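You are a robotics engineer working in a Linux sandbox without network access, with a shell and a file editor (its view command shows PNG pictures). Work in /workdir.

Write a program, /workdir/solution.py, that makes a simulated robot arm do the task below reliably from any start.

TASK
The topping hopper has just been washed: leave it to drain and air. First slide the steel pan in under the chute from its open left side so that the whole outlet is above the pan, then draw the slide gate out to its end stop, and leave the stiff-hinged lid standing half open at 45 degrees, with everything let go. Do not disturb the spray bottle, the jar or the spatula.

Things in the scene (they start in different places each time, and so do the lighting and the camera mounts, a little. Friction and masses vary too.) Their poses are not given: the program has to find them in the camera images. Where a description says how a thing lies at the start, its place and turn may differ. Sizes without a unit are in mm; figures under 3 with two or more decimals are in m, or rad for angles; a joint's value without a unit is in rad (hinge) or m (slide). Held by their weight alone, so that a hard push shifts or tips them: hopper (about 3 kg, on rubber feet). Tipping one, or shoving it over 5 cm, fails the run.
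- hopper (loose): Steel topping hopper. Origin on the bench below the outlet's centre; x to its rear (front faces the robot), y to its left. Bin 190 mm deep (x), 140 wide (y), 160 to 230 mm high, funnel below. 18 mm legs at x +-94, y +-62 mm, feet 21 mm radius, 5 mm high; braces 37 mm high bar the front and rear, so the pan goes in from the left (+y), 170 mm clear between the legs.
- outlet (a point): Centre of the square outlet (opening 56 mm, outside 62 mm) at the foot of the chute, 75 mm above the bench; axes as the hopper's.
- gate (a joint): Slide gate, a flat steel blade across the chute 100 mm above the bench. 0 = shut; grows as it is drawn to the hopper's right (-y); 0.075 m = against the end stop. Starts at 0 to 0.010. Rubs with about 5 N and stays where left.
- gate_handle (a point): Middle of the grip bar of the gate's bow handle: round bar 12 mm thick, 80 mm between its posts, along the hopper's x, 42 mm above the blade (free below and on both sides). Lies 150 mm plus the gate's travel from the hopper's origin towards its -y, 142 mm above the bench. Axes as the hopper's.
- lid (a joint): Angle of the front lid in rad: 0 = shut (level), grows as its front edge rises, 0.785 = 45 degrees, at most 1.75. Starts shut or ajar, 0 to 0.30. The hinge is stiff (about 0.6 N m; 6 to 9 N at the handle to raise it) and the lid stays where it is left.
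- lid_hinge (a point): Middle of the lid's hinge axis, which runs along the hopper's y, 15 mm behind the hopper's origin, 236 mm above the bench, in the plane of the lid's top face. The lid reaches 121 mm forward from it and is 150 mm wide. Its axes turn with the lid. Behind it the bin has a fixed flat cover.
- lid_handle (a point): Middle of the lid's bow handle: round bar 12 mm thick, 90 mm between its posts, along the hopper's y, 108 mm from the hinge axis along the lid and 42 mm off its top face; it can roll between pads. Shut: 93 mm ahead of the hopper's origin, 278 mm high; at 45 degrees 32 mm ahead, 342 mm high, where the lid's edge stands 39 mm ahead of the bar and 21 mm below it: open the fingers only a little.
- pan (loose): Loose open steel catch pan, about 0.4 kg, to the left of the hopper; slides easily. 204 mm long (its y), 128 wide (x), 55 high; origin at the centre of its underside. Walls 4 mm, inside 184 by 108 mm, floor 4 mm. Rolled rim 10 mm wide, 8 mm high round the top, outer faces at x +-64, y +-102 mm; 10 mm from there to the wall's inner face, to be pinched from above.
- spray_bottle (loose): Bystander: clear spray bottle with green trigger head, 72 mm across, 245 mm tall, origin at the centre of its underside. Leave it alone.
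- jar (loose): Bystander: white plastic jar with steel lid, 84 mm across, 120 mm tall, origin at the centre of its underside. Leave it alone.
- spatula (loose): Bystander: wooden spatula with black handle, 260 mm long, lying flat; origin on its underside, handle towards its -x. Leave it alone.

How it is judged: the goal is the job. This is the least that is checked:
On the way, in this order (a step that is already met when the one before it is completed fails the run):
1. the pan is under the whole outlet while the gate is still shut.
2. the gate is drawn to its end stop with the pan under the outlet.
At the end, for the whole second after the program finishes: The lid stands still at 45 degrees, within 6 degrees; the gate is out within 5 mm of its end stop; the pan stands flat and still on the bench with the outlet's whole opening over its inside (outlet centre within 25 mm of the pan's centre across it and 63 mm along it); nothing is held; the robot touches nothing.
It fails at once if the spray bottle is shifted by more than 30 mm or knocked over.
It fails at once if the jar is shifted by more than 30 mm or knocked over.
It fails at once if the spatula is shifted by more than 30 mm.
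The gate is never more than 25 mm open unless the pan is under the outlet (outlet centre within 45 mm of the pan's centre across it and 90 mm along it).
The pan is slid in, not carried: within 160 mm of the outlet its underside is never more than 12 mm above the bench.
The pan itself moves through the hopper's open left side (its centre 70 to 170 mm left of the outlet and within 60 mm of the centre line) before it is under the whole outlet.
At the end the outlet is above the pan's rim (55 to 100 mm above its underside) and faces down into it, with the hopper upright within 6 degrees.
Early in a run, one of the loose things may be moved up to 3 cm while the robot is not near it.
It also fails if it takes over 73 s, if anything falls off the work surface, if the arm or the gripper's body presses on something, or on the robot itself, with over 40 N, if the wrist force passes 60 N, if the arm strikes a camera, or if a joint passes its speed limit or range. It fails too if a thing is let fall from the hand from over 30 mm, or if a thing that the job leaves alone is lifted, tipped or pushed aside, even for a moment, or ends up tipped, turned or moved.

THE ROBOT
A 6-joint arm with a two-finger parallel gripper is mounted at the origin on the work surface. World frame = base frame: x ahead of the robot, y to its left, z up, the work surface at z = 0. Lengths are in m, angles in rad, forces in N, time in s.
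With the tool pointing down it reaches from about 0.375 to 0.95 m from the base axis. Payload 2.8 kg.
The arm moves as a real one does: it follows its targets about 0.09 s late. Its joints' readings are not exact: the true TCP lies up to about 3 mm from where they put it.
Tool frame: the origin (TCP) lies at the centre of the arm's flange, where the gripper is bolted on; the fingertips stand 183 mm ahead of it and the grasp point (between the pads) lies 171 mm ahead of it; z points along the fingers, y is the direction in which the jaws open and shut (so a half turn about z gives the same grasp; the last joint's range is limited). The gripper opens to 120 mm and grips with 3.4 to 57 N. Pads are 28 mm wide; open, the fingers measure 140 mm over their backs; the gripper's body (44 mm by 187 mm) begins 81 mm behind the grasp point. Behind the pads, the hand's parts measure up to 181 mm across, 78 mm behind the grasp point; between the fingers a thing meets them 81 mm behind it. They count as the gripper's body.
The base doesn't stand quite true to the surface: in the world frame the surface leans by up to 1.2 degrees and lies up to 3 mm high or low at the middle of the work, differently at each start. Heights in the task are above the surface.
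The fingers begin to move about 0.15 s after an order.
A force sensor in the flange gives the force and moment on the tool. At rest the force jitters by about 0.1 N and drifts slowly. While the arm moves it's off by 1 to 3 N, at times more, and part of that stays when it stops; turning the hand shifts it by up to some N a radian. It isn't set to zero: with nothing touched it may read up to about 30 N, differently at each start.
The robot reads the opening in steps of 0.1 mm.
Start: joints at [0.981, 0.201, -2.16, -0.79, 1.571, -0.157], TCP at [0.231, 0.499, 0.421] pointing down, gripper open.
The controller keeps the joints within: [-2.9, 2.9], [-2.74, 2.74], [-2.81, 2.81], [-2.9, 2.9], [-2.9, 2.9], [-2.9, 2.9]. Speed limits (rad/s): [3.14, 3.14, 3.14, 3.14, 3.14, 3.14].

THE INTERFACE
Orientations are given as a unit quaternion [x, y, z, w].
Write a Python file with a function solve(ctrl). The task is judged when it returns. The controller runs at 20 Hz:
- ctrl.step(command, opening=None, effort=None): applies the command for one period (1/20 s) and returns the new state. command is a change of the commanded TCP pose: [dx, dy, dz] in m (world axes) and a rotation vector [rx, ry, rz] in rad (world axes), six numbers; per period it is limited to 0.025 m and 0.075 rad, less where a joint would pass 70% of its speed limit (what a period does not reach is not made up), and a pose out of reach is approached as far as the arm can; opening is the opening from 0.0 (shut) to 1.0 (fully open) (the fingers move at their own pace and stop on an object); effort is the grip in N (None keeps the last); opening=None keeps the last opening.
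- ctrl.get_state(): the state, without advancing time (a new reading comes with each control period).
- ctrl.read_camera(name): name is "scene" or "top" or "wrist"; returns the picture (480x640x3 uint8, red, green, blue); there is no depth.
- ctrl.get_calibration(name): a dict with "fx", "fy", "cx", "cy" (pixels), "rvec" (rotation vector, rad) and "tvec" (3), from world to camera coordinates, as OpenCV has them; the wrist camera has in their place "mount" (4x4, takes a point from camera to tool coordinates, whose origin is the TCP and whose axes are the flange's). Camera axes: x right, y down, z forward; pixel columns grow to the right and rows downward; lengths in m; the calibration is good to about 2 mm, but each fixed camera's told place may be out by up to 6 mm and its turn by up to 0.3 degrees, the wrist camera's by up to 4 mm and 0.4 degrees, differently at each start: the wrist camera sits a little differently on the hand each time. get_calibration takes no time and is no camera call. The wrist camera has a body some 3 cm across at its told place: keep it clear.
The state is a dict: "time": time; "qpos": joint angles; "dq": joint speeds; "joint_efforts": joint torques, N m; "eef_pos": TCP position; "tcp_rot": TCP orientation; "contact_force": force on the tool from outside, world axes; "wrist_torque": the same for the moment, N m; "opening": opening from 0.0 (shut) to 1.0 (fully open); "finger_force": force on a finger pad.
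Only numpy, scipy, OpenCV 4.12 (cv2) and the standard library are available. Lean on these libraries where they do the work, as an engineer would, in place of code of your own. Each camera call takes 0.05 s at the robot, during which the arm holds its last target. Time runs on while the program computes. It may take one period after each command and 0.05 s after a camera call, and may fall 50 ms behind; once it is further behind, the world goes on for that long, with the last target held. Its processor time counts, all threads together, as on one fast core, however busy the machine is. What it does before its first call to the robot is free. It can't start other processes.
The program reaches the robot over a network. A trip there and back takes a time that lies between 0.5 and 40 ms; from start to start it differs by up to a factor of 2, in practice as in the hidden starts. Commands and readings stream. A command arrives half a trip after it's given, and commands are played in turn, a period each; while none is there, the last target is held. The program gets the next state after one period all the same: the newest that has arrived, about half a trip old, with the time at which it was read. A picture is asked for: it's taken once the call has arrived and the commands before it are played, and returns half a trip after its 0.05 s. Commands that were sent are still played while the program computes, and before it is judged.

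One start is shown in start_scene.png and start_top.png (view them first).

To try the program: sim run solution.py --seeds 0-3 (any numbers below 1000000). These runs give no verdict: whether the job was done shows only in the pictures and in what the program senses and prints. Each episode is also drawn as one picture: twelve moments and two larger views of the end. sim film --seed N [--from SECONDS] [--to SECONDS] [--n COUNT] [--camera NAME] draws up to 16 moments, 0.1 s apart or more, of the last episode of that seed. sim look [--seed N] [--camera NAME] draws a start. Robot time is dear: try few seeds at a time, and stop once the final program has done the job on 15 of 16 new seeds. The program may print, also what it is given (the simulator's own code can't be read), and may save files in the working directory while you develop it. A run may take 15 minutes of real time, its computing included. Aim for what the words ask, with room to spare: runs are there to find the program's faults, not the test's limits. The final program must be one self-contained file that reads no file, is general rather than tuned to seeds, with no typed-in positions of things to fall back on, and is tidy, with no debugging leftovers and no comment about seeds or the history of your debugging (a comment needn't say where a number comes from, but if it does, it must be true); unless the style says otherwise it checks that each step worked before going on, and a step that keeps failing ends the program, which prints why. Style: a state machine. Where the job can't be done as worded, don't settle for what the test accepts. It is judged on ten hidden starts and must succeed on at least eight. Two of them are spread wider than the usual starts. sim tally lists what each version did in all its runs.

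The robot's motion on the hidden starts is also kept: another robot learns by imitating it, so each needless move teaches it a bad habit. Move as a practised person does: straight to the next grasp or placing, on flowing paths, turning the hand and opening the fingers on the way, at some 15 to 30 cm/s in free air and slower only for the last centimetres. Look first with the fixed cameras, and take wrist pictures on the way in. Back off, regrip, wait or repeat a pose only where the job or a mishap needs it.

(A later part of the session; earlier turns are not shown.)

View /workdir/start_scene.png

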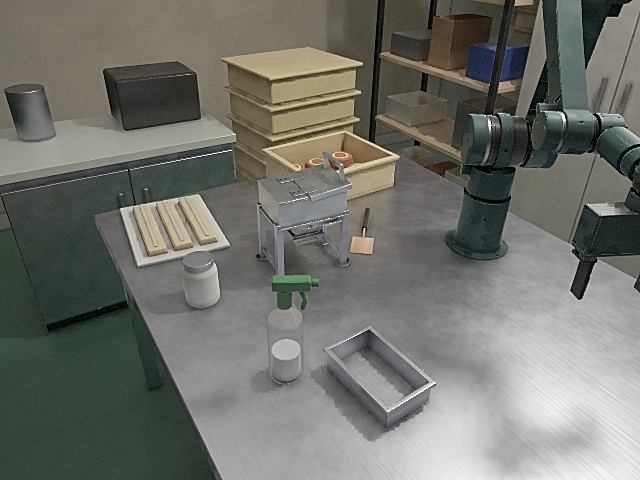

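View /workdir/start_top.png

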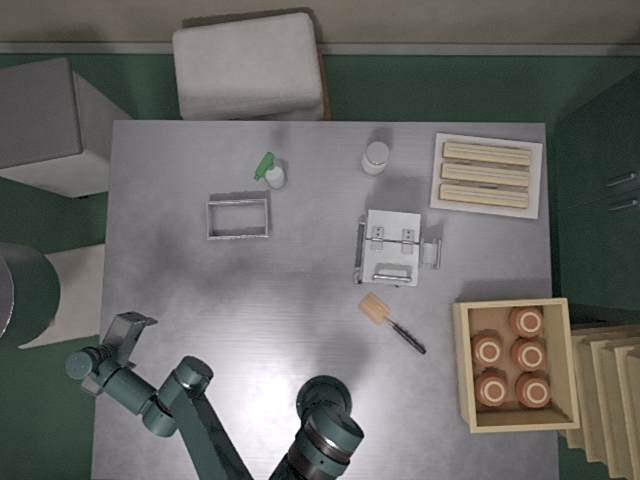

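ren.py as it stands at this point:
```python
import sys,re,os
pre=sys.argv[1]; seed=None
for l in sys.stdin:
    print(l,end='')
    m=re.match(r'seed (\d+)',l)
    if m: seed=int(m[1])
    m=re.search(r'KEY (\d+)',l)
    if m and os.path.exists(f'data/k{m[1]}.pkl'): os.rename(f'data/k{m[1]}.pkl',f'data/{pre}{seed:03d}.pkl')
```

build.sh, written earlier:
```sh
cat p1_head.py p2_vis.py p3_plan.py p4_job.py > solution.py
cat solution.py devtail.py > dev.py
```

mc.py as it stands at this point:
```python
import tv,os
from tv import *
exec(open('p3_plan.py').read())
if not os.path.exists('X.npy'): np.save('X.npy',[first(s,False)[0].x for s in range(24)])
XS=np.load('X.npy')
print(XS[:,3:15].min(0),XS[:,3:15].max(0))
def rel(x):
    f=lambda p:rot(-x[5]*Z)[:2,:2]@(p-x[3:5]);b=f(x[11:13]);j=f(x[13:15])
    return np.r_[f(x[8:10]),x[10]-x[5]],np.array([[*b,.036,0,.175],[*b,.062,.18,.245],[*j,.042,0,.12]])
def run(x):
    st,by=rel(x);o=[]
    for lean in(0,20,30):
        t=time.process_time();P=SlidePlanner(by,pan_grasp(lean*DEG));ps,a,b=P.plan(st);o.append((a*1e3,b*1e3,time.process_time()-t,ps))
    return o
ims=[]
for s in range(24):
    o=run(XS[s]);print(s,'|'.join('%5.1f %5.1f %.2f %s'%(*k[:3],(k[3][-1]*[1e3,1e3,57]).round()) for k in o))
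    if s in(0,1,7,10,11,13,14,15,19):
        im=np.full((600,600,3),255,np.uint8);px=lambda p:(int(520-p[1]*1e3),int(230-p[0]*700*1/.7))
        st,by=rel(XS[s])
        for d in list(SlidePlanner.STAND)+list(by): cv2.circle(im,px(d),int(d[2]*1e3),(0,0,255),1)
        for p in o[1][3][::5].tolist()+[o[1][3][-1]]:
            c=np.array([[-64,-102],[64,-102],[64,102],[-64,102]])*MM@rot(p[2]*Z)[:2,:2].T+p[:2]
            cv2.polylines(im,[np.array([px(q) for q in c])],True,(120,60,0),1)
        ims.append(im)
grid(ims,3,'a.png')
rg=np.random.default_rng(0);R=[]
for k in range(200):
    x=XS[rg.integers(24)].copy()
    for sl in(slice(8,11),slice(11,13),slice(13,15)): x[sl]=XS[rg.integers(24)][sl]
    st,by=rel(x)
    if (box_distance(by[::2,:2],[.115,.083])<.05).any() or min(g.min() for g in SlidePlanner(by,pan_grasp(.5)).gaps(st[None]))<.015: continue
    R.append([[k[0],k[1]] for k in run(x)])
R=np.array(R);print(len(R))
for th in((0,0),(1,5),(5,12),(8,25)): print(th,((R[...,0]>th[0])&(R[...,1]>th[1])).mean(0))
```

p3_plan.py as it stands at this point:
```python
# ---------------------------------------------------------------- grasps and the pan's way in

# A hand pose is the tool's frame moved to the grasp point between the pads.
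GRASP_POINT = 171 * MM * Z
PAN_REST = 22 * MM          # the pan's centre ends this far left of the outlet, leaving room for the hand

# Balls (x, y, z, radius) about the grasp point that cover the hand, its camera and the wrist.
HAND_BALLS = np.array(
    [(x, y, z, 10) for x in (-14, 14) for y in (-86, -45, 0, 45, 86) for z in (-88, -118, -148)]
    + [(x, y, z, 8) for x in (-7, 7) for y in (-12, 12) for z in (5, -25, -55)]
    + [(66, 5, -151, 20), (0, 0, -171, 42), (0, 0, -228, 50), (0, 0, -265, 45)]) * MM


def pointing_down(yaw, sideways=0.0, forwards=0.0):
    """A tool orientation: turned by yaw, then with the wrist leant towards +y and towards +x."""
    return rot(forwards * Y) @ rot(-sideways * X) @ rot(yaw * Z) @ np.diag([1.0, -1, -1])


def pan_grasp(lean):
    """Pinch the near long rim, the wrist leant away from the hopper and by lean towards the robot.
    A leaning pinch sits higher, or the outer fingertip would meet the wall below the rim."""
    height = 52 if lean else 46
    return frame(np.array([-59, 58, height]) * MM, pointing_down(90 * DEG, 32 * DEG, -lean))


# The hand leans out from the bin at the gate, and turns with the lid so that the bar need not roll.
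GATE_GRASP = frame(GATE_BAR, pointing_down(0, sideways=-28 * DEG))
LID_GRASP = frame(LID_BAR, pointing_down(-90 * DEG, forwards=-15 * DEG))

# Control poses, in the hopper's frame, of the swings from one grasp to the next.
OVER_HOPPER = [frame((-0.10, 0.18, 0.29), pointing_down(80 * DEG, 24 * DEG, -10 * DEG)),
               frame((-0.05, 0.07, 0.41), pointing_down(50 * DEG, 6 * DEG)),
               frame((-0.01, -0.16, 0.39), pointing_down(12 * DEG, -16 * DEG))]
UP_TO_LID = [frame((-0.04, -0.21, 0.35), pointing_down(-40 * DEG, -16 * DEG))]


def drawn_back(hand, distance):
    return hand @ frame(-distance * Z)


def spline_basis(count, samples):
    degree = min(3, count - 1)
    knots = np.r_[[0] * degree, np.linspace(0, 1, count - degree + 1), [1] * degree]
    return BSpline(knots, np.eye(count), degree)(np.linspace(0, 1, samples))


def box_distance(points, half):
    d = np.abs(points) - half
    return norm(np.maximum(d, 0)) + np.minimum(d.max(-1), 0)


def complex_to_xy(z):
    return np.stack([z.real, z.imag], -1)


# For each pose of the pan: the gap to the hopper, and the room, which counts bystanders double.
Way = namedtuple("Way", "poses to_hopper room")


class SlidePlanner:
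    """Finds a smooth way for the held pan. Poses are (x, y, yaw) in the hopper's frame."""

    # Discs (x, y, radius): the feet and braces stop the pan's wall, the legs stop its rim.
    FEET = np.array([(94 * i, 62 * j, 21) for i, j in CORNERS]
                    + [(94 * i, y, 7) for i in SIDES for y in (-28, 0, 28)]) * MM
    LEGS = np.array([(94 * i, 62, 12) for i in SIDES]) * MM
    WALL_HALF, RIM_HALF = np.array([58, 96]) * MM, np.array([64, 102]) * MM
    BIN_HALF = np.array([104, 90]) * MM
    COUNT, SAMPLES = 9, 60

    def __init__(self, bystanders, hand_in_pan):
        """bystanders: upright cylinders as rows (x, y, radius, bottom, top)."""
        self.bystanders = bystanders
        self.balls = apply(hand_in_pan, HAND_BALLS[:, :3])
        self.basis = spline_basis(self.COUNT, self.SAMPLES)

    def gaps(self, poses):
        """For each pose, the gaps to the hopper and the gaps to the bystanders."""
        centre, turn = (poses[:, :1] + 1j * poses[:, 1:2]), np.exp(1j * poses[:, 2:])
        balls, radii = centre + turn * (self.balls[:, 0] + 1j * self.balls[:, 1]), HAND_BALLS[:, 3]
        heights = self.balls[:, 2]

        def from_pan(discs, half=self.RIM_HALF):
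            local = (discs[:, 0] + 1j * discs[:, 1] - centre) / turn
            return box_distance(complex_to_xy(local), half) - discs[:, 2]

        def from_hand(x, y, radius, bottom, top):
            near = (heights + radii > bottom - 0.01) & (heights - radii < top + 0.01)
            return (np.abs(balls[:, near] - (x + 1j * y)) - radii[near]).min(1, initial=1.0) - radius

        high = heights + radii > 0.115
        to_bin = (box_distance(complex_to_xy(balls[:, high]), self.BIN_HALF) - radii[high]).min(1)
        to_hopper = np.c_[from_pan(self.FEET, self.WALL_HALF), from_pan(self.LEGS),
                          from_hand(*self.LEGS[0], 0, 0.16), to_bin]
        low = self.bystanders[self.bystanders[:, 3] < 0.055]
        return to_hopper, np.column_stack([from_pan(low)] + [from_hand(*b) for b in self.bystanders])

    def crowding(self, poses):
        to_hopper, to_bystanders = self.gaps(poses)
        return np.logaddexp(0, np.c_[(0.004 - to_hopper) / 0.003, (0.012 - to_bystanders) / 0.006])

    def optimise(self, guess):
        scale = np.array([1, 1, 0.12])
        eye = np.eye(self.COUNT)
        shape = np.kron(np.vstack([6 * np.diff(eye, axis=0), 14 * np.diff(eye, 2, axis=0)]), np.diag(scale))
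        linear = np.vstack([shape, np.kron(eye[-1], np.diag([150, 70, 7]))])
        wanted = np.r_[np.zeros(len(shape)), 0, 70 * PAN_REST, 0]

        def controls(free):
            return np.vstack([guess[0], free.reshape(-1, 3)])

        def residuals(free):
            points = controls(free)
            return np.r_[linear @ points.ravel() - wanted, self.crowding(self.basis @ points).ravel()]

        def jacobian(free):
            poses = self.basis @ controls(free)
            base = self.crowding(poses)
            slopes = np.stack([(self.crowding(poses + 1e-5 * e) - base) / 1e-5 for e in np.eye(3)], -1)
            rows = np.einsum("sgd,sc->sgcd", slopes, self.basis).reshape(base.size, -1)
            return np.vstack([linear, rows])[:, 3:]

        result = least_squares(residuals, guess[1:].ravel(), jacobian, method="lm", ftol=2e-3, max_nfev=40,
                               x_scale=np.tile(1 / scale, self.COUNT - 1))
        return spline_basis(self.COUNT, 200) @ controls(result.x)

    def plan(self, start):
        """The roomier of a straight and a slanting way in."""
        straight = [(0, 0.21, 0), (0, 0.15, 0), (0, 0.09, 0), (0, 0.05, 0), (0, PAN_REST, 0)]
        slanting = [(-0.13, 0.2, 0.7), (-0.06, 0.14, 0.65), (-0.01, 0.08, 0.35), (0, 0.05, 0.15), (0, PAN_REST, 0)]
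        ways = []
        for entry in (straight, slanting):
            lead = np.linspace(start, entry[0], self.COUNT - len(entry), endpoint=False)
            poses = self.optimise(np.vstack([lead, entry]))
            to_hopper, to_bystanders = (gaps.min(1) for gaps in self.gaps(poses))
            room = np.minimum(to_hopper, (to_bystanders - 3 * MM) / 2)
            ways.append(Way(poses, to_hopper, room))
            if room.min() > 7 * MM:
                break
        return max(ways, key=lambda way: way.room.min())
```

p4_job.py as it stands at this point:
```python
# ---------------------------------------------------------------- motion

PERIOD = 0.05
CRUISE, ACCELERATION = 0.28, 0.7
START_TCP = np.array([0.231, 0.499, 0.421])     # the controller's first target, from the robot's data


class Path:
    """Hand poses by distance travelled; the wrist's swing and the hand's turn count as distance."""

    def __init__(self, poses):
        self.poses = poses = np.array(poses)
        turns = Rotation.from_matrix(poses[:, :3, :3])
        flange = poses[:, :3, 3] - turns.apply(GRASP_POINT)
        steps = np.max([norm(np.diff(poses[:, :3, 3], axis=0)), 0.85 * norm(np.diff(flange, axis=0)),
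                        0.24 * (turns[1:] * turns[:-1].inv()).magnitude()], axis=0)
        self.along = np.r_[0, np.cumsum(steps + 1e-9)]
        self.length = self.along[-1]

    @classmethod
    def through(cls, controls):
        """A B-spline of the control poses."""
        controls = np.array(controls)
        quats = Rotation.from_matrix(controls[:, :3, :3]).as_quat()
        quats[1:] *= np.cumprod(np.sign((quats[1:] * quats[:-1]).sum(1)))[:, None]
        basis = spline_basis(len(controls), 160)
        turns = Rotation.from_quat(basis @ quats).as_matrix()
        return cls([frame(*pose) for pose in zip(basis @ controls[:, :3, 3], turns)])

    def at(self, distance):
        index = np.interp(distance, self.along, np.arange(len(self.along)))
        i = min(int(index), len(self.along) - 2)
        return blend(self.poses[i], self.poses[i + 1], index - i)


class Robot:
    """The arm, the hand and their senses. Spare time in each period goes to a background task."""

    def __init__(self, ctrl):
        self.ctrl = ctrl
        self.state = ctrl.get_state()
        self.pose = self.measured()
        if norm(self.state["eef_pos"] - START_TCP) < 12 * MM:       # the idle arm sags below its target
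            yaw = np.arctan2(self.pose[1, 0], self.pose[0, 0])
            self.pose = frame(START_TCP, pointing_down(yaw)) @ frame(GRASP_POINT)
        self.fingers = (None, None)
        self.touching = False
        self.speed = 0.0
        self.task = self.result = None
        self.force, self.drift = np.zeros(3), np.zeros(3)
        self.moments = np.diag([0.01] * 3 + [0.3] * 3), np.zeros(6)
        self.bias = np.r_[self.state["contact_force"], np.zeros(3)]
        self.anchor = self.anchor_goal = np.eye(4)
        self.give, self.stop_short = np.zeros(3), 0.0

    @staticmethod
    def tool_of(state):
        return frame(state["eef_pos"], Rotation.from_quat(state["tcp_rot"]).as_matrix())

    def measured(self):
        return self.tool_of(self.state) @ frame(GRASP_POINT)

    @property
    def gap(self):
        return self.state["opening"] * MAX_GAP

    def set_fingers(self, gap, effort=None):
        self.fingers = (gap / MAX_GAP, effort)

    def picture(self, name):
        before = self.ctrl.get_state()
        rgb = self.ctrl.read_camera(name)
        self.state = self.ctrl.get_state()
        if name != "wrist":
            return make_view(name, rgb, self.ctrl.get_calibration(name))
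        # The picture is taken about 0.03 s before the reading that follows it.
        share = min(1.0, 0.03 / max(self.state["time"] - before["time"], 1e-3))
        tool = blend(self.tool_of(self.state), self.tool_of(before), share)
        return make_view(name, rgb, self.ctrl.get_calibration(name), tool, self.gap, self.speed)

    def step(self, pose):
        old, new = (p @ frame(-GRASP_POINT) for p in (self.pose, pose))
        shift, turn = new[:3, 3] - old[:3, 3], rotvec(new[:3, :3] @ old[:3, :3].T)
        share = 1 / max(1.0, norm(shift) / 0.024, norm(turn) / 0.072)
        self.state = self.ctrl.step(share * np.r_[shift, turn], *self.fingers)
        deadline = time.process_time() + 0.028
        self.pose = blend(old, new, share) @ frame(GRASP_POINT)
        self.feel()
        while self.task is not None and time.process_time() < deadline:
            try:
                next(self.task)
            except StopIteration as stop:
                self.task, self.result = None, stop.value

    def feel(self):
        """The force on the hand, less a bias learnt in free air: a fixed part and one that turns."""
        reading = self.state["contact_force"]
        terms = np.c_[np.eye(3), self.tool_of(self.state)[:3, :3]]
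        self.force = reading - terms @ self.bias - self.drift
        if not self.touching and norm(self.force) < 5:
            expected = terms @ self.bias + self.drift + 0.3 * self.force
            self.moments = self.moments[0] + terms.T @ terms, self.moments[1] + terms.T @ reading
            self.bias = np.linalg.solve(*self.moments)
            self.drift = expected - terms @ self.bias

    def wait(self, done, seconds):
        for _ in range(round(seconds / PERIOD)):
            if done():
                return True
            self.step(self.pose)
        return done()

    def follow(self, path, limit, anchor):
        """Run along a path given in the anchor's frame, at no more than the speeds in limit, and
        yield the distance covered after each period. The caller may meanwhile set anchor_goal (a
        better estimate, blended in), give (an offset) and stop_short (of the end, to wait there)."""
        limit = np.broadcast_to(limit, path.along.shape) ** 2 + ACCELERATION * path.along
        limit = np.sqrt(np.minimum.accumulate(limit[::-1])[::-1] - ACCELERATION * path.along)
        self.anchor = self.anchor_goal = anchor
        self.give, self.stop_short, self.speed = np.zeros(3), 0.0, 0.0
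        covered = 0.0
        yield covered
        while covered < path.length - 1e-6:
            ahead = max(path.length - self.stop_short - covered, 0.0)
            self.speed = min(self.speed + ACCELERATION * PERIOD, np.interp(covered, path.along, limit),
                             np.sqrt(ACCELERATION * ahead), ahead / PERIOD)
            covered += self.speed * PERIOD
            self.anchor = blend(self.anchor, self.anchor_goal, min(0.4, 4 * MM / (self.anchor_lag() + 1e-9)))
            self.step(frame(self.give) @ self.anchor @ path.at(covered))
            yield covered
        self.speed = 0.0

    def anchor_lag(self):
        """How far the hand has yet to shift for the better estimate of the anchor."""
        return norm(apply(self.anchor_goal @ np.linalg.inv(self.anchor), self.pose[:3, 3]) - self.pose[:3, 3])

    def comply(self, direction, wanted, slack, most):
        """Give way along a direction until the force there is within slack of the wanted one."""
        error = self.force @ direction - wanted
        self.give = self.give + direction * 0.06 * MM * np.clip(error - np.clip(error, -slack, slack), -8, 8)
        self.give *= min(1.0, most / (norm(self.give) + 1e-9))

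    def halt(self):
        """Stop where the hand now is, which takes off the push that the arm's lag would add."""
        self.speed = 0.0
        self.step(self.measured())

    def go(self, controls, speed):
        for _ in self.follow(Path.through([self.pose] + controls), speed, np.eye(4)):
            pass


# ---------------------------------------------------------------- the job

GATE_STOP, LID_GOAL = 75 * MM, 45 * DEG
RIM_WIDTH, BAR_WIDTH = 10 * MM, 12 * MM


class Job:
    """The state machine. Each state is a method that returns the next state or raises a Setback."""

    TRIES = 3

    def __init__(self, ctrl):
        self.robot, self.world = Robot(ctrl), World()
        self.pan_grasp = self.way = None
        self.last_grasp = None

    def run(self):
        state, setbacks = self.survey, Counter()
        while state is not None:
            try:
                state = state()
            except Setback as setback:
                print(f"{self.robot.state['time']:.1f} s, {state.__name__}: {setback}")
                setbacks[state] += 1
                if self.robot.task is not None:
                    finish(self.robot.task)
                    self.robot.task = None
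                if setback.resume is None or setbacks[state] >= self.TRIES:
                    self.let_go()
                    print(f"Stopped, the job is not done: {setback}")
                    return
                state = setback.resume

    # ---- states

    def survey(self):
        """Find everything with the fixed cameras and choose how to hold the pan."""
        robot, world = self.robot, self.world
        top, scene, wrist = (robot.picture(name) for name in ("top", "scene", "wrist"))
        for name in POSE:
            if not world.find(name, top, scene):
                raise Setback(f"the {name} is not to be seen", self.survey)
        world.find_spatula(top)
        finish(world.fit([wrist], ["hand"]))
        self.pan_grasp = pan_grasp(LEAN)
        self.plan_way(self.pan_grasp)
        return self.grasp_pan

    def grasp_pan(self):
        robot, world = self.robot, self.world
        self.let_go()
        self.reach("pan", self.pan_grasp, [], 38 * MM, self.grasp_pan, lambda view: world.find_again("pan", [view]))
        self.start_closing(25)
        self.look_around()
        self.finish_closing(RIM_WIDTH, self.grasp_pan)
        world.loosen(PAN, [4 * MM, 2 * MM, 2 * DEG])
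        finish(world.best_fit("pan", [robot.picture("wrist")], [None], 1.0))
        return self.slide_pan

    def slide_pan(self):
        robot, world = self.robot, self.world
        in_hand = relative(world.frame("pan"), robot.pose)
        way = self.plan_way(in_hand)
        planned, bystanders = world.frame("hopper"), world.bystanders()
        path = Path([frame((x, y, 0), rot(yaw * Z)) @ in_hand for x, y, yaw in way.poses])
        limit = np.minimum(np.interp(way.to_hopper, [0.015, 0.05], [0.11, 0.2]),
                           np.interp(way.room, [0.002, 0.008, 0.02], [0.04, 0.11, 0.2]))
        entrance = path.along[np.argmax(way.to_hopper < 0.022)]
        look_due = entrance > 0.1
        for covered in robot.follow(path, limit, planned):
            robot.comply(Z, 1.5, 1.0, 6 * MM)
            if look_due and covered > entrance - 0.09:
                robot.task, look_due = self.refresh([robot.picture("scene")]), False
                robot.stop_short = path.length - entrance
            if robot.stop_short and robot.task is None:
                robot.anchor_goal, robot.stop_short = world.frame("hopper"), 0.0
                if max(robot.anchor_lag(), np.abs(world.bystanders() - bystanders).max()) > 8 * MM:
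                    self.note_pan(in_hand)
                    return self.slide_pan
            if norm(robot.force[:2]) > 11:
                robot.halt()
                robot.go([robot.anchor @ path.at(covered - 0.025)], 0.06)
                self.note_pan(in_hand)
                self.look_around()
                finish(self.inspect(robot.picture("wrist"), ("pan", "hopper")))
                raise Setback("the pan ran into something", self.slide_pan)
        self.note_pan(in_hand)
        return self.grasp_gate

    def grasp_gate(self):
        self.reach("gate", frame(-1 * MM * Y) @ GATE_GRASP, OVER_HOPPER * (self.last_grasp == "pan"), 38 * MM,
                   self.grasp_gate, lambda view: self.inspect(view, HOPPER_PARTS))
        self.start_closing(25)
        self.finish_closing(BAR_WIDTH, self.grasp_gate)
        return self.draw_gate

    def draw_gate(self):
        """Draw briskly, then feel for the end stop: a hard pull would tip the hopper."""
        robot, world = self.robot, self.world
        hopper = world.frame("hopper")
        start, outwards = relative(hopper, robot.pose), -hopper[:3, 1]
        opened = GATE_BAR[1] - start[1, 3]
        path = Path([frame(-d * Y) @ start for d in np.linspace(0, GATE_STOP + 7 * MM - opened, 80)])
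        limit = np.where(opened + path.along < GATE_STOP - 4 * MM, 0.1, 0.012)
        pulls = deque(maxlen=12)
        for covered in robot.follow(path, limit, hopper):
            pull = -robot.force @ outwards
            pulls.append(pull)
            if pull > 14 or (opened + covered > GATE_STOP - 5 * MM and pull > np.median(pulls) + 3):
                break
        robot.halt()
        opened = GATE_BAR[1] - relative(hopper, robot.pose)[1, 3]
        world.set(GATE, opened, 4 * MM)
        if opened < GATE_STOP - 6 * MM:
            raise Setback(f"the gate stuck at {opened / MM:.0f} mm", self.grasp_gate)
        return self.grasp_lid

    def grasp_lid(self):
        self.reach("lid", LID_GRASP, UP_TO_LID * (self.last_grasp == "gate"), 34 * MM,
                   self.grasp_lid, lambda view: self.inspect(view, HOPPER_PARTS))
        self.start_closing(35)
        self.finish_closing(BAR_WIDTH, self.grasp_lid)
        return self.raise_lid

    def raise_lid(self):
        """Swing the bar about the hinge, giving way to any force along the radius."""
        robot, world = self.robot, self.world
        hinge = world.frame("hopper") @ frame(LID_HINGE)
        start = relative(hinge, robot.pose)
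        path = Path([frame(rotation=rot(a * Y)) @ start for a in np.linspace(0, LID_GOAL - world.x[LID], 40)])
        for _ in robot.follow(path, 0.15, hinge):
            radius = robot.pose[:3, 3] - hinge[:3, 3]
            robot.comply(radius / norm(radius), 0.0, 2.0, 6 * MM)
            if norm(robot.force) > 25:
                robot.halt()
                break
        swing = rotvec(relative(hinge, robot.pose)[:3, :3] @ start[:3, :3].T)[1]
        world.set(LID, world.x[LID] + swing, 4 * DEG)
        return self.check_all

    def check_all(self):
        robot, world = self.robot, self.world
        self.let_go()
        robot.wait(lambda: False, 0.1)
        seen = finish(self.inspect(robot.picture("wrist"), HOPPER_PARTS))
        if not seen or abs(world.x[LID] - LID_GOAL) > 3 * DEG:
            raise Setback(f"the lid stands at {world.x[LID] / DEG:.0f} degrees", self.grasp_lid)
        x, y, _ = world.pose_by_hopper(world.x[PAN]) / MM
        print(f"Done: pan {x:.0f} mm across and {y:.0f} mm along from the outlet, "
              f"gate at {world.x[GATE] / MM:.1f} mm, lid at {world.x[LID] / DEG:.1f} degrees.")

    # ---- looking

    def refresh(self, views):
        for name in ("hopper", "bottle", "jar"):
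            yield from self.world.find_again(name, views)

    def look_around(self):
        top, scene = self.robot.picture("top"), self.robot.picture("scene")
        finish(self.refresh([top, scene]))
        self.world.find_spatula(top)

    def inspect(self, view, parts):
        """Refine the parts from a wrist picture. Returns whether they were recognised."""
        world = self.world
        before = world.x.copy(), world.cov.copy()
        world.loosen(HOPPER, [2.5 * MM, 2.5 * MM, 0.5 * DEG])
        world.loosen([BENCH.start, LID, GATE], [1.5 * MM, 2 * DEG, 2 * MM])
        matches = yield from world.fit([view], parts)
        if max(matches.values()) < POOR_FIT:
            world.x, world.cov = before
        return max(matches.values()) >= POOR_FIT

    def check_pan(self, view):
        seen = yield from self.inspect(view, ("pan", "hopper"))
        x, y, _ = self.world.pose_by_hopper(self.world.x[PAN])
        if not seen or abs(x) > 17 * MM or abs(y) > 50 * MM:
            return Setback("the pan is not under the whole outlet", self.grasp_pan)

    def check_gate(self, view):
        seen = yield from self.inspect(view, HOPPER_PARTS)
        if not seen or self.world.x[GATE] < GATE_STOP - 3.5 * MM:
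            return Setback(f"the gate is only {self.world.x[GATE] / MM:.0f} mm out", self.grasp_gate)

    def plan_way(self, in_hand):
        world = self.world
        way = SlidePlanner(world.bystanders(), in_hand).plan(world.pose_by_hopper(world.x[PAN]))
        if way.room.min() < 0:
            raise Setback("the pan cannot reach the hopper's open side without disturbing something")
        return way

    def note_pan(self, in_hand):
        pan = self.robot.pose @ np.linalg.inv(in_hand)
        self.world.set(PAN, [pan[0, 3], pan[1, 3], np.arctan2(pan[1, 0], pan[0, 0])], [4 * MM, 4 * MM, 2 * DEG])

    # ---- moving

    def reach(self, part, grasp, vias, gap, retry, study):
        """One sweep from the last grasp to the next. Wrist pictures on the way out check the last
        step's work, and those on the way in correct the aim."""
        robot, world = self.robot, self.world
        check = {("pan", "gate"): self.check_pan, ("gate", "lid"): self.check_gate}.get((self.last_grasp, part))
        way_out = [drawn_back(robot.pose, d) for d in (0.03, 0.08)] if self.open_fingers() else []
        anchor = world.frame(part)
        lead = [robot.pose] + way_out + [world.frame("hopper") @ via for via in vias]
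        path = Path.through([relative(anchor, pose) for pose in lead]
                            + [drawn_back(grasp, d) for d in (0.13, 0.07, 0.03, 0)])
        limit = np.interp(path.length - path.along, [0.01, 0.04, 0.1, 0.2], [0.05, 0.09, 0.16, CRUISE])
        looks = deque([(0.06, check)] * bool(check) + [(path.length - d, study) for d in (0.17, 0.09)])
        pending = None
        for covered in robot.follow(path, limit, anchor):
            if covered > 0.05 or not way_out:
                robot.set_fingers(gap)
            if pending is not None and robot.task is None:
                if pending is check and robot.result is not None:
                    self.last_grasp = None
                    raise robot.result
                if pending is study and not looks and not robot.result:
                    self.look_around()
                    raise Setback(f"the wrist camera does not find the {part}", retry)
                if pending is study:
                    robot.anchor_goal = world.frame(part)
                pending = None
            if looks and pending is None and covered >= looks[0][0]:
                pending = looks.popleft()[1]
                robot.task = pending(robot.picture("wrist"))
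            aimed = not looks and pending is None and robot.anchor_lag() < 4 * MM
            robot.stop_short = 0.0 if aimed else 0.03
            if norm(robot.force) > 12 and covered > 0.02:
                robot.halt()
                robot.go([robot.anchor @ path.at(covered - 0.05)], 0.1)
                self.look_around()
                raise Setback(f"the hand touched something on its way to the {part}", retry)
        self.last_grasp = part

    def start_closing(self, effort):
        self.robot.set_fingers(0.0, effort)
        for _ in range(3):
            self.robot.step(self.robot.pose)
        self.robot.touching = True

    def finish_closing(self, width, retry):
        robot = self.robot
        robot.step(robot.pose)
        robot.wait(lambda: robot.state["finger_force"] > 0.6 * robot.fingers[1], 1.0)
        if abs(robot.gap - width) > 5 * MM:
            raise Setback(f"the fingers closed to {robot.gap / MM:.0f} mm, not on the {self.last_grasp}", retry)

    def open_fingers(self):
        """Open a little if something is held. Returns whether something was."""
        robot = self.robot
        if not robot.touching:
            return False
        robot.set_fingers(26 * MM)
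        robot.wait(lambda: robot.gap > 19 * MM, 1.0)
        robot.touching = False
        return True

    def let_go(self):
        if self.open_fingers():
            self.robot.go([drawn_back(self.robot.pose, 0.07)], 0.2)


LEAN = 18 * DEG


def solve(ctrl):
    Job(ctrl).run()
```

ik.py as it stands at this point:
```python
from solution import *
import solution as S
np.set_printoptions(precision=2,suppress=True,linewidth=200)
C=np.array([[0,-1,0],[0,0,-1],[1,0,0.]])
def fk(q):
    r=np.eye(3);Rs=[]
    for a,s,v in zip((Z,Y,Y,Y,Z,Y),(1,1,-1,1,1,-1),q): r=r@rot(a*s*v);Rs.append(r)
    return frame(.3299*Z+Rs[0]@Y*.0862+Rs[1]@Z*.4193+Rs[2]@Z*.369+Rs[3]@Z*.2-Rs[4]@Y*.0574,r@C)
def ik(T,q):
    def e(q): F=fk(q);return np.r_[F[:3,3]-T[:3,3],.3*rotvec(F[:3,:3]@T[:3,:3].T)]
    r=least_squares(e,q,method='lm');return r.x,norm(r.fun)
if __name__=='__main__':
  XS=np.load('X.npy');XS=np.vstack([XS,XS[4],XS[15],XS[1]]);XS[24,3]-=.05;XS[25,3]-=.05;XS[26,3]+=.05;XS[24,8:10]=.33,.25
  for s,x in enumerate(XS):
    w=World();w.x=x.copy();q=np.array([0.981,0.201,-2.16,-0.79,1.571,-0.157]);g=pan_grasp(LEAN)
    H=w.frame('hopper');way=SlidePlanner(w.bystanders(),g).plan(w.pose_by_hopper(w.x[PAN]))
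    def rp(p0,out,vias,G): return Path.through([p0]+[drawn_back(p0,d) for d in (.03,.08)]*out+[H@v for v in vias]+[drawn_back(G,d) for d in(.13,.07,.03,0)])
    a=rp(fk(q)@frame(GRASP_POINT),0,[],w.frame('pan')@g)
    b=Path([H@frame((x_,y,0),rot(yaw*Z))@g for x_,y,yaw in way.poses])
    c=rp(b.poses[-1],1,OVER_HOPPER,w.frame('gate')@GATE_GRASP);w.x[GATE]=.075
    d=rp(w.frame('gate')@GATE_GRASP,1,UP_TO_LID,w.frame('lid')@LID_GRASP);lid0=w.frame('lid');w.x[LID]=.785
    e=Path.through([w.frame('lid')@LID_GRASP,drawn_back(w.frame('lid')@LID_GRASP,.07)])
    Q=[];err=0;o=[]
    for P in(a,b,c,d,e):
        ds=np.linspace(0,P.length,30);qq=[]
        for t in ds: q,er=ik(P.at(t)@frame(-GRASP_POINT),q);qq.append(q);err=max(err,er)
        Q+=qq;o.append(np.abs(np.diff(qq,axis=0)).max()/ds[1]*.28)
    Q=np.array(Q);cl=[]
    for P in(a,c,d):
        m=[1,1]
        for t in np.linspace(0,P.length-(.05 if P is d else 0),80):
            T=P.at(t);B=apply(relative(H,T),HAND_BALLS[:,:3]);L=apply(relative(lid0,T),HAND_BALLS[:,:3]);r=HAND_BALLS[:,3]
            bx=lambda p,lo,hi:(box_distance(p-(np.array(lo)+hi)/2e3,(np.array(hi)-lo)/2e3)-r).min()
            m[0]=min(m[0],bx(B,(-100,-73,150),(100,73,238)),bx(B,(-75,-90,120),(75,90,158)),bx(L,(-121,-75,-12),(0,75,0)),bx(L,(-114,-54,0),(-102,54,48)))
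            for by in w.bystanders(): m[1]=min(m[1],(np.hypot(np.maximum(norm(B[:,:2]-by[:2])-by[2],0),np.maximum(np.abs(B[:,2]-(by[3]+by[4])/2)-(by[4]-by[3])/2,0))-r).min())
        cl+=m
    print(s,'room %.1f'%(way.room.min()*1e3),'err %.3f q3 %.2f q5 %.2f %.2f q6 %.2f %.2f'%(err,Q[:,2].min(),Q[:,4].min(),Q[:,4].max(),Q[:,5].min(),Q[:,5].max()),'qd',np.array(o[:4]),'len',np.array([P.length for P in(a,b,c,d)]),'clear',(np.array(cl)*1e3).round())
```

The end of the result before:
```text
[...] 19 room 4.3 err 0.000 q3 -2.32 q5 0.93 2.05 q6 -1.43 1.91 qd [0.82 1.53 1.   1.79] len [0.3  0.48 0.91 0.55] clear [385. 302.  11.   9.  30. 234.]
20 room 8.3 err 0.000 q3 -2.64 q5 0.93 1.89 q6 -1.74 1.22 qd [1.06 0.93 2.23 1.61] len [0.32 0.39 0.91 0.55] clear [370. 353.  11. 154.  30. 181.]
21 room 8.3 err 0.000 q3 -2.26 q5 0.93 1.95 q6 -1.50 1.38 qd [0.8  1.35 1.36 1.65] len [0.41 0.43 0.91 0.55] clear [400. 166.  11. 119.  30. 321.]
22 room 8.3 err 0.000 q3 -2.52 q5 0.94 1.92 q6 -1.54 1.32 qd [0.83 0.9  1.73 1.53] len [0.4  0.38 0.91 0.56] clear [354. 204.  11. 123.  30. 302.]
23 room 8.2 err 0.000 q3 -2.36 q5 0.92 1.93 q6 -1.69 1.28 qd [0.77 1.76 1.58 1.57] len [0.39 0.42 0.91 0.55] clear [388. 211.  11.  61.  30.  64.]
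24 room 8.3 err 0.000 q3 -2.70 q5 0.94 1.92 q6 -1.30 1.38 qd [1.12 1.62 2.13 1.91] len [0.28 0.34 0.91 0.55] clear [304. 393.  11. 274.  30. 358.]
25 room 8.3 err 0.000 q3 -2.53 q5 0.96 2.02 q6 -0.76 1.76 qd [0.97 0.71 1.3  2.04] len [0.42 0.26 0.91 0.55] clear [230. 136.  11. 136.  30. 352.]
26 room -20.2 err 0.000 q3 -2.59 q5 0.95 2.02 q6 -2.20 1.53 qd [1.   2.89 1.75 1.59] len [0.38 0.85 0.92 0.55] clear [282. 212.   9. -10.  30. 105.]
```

```bash
cd /workdir; python3 - <<'E'
s=open('p3_plan.py').read()
a=s.index("def pan_grasp");b=s.index("# The hand leans out")
s=s[:a]+'''def pan_grasp(lean):
    """Pinch the near long rim, the wrist leant away from the hopper and by lean towards the robot.
    A leaning pinch sits higher, or the outer fingertip would meet the wall below the rim."""
    height = np.interp(lean, [0, FULL_LEAN], [46, 50])
    return frame(np.array([-59, 58, height]) * MM, pointing_down(90 * DEG, 32 * DEG, -lean))


def lean_for(hopper):
    """Leaning keeps the hand from the things behind the pan, but takes room near the robot's base."""
    flange = hopper @ frame(PAN_REST * Y) @ pan_grasp(0) @ frame(-GRASP_POINT)
    return np.interp(norm(flange[:2, 3]), [0.46, 0.52], [0, FULL_LEAN])


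'''+s[b:]
a=s.index("# Control poses");b=s.index("def drawn_back")
s=s[:a]+'''# Control poses, in the hopper's frame, of the swings from one grasp to the next.
UP_TO_LID = [frame((-0.04, -0.21, 0.35), pointing_down(-40 * DEG, -16 * DEG))]


def over_hopper(lean):
    return [frame((-0.06 - 0.2 * lean, 0.18, 0.29), pointing_down(80 * DEG, 24 * DEG, -lean / 2)),
            frame((-0.02 - 0.1 * lean, 0.08, 0.43), pointing_down(50 * DEG, 6 * DEG)),
            frame((0.0, -0.16, 0.40), pointing_down(12 * DEG, -16 * DEG))]


'''+s[b:]
s=s.replace("\n# Balls (x","FULL_LEAN = 18 * DEG\n\n# Balls (x")
open('p3_plan.py','w').write(s)
s=open('p4_job.py').read()
s=s.replace("LEAN = 18 * DEG\n\n\n","")
s=s.replace('''        self.pan_grasp = pan_grasp(LEAN)
        self.plan_way(self.pan_grasp)''','''        self.lean = lean_for(world.frame("hopper"))
        self.plan_way(pan_grasp(self.lean))''')
s=s.replace('self.reach("pan", self.pan_grasp, [], 38 * MM, self.grasp_pan, lambda','self.reach("pan", pan_grasp(self.lean), [], 38 * MM,\n                   self.grasp_pan, lambda')
s=s.replace("        self.pan_grasp = self.way = None\n","        self.lean = 0.0\n")
s=s.replace('''        self.reach("gate", frame(-1 * MM * Y) @ GATE_GRASP, OVER_HOPPER * (self.last_grasp == "pan"), 38 * MM,''','''        vias = over_hopper(self.lean) if self.last_grasp == "pan" else []
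        self.reach("gate", frame(-1 * MM * Y) @ GATE_GRASP, vias, 38 * MM,''')
s=s.replace('''            self.speed = min(self.speed + ACCELERATION * PERIOD, np.interp(covered, path.along, limit),''','''            haste = np.clip((1.7 - np.abs(self.state["dq"]).max()) / 0.3, -1, 1)     # spare the joints
            self.speed = min(max(self.speed + haste * ACCELERATION * PERIOD, 0.01),
                             np.interp(covered, path.along, limit),''')
open('p4_job.py','w').write(s)
s=open('ik.py').read()
s=s.replace("g=pan_grasp(LEAN)","ln=lean_for(w.frame('hopper'));g=pan_grasp(ln)").replace("OVER_HOPPER","over_hopper(ln)").replace("print(s,","print(s,round(ln/DEG),")
s=s.replace("for t in np.linspace(0,P.length-(.05 if P is d else 0),80)","for t in np.linspace(.03,P.length-(.05 if P is d else 0),80)")
open('ik.py','w').write(s)
E
sh build.sh; export OPENBLAS_NUM_THREADS=1; python3 ik.py; unset OPENBLAS_NUM_THREADS; sim run dev.py --seeds 2 | python3 ren.py r
```

```text
0 0 room 8.1 err 0.000 q3 -2.54 q5 1.02 1.89 q6 -1.66 1.21 qd [0.87 1.11 1.38 1.62] len [0.4  0.45 0.93 0.55] clear [410. 255.  14. 157.  30. 284.]
1 18 room -5.1 err 0.000 q3 -2.35 q5 0.95 2.01 q6 -1.89 1.52 qd [1.   2.16 1.25 1.63] len [0.38 0.48 0.94 0.55] clear [259. 212.   4.   3.  30. 163.]
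2 18 room 8.2 err 0.000 q3 -2.49 q5 0.95 1.95 q6 -1.48 1.34 qd [0.79 1.44 1.64 1.61] len [0.37 0.36 0.94 0.55] clear [342. 261.  13. 115.  30. 206.]
3 18 room 8.3 err 0.000 q3 -2.34 q5 0.94 1.99 q6 -1.31 1.44 qd [0.93 1.17 1.31 1.71] len [0.26 0.45 0.94 0.55] clear [399. 374.  13. 103.  30. 278.]
4 3 room 8.0 err 0.000 q3 -2.43 q5 1.01 1.94 q6 -1.34 1.40 qd [0.92 0.89 1.2  1.83] len [0.38 0.44 0.93 0.55] clear [423. 287.  14. 184.  30. 325.]
5 18 room 8.3 err 0.000 q3 -2.31 q5 0.94 1.99 q6 -1.37 1.46 qd [0.77 1.2  1.18 1.56] len [0.41 0.51 0.94 0.56] clear [482. 259.  13.  97.  30. 302.]
6 10 room 8.1 err 0.000 q3 -2.45 q5 0.99 1.94 q6 -1.37 1.39 qd [0.8  1.09 1.32 1.75] len [0.39 0.31 0.93 0.55] clear [287. 225.  13. 175.  30. 309.]
7 18 room 8.3 err 0.000 q3 -2.27 q5 0.94 2.02 q6 -1.18 1.65 qd [0.88 0.87 1.03 1.82] len [0.31 0.42 0.94 0.55] clear [387. 349.  13.  40.  30. 232.]
8 18 room 8.3 err 0.000 q3 -2.39 q5 0.93 2.01 q6 -1.17 1.56 qd [0.87 1.03 1.08 1.71] len [0.36 0.39 0.94 0.56] clear [351. 226.  13.  79.  30. 289.]
9 18 room 8.2 err 0.000 q3 -2.47 q5 0.94 1.97 q6 -1.31 1.44 qd [0.87 0.68 1.39 1.63] len [0.39 0.31 0.94 0.56] clear [293. 235.  13. 132.  30. 296.]
10 18 room -0.8 err 0.000 q3 -2.37 q5 0.94 2.02 q6 -1.79 1.57 qd [1.14 1.56 0.94 1.65] len [0.32 0.58 0.94 0.55] clear [450. 323.  12.  50.  30. 294.]
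11 18 room -26.8 err 0.000 q3 -2.18 q5 0.93 2.05 q6 -1.73 1.86 qd [0.91 1.8  0.85 1.67] len [0.29 0.81 0.94 0.55] clear [526. 355.   0.  26.  30. 259.]
12 18 room 8.2 err 0.000 q3 -2.44 q5 0.92 1.95 q6 -1.50 1.36 qd [0.81 1.93 1.58 1.69] len [0.45 0.25 0.94 0.55] clear [216. 124.  13. 105.  30. 144.]
13 18 room 8.4 err 0.000 q3 -2.19 q5 0.95 2.05 q6 -1.11 1.83 qd [1.04 1.26 0.95 1.75] len [0.36 0.45 0.94 0.55] clear [412. 296.  13.  47.  30. 263.]
14 0 room 8.0 err 0.000 q3 -2.65 q5 1.01 1.85 q6 -1.85 1.13 qd [0.83 1.67 1.74 1.46] len [0.48 0.35 0.92 0.55] clear [198. 127.  14. 138.  30. 163.]
15 18 room 8.3 err 0.000 q3 -2.43 q5 0.95 2.04 q6 -0.85 1.80 qd [0.97 0.51 1.16 1.92] len [0.42 0.26 0.94 0.55] clear [224. 136.  13.  91.  30. 315.]
16 18 room 8.3 err 0.000 q3 -2.53 q5 0.93 1.92 q6 -1.68 1.25 qd [1.02 0.59 1.87 1.47] len [0.43 0.38 0.94 0.56] clear [364. 168.  13. 170.  30. 370.]
17 18 room 8.3 err 0.000 q3 -2.51 q5 0.95 1.93 q6 -1.68 1.24 qd [1.21 1.09 1.83 1.57] len [0.36 0.39 0.94 0.55] clear [356. 189.  13. 127.  30. 276.]
18 7 room 8.1 err 0.000 q3 -2.49 q5 1.00 1.93 q6 -1.59 1.27 qd [0.85 0.89 1.43 1.61] len [0.37 0.36 0.93 0.55] clear [347. 171.  13. 138.  30. 225.]
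19 18 room 4.3 err 0.000 q3 -2.32 q5 0.93 2.05 q6 -1.43 1.91 qd [0.82 1.53 1.   1.79] len [0.31 0.48 0.94 0.55] clear [385. 302.  13.  10.  30. 234.]
20 4 room 8.0 err 0.000 q3 -2.49 q5 1.00 1.89 q6 -1.73 1.22 qd [1.01 0.79 1.41 1.61] len [0.33 0.39 0.92 0.55] clear [370. 342.  14. 154.  30. 193.]
21 18 room 8.3 err 0.000 q3 -2.28 q5 0.93 1.95 q6 -1.50 1.38 qd [0.8  1.35 1.38 1.65] len [0.41 0.43 0.94 0.55] clear [400. 167.  13. 120.  30. 321.]
22 14 room 8.2 err 0.000 q3 -2.49 q5 0.97 1.92 q6 -1.54 1.32 qd [0.83 0.85 1.56 1.53] len [0.4  0.38 0.94 0.56] clear [354. 202.  13. 112.  30. 302.]
23 18 room 8.2 err 0.000 q3 -2.39 q5 0.92 1.93 q6 -1.69 1.28 qd [0.77 1.76 1.62 1.57] len [0.39 0.42 0.94 0.55] clear [388. 211.  13.  61.  30.  78.]
24 0 room 8.0 err 0.000 q3 -2.54 q5 1.02 1.92 q6 -1.33 1.38 qd [1.05 0.99 1.41 1.91] len [0.29 0.34 0.93 0.55] clear [306. 366.  14. 223.  30. 368.]
25 14 room 8.2 err 0.000 q3 -2.53 q5 1.00 2.02 q6 -0.78 1.76 qd [0.94 0.67 1.3  2.04] len [0.42 0.26 0.93 0.55] clear [231. 131.  13. 130.  30. 352.]
26 18 room -20.2 err 0.000 q3 -2.59 q5 0.95 2.02 q6 -2.20 1.53 qd [1.   2.88 1.75 1.59] len [0.38 0.85 0.94 0.55] clear [282. 212.  11. -10.  30. 118.]
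seed 2: ran (20.94 s, 0.58 s of it while the program computed)
  peaks (forces smoothed over 0.04 s; joint_speed as a share of its limit): {'wrist_N': 16.98, 'joint_speed': 0.52}
  printed:
       0.00 survey     hop [0. 0.] 0.0 z0.0 lid 8.6 gate 5.0 pan [0. 0. 0.] by [0. 0. 0. 0.] gap 120.0
       0.54 grasp_pan  hop [580.7 -24.6] 6.4 z-1.6 lid 5.3 gate 6.1 pan [-20.3 369.  -23.5] by [183.2 169.6 210.  -79.3] gap 120.0
       3.50 slide_pan  hop [583.6 -22.2] 6.5 z0.6 lid 5.6 gate 6.0 pan [-14.4 391.4 -24.3] by [183.1 168.9 209.2 -79.9] gap 10.7
       6.47 grasp_gate hop [583.6 -21.8] 6.6 z0.7 lid 5.4 gate 5.9 pan [ 0.8 24.  -1.5] by [183.5 168.  209.  -80.8] gap 10.8
      11.65 draw_gate  hop [579.5 -24.8] 5.2 z-1.3 lid 4.6 gate 6.3 pan [ 5.2 28.5 -0.1] by [181.9 175.  213.7 -73.4] gap 11.4
      13.35 grasp_lid  hop [579.5 -24.8] 5.2 z-1.3 lid 4.6 gate 73.2 pan [ 5.2 28.5 -0.1] by [181.9 175.  213.7 -73.4] gap 11.4
      17.13 raise_lid  hop [578.5 -23.7] 5.4 z-1.4 lid 5.2 gate 76.0 pan [ 6.1 27.1 -0.3] by [183.3 172.8 214.3 -75.5] gap 11.3
      18.48 check_all  hop [578.5 -23.7] 5.4 z-1.4 lid 45.0 gate 76.0 pan [ 6.1 27.1 -0.3] by [183.3 172.8 214.3 -75.5] gap 11.3
    Done: pan 6 mm across and 28 mm along from the outlet, gate at 75.9 mm, lid at 45.6 degrees.
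    KEY 13332083
seed 2 drawn, picture: /workdir/pics/film_28_2.png
1 run
```

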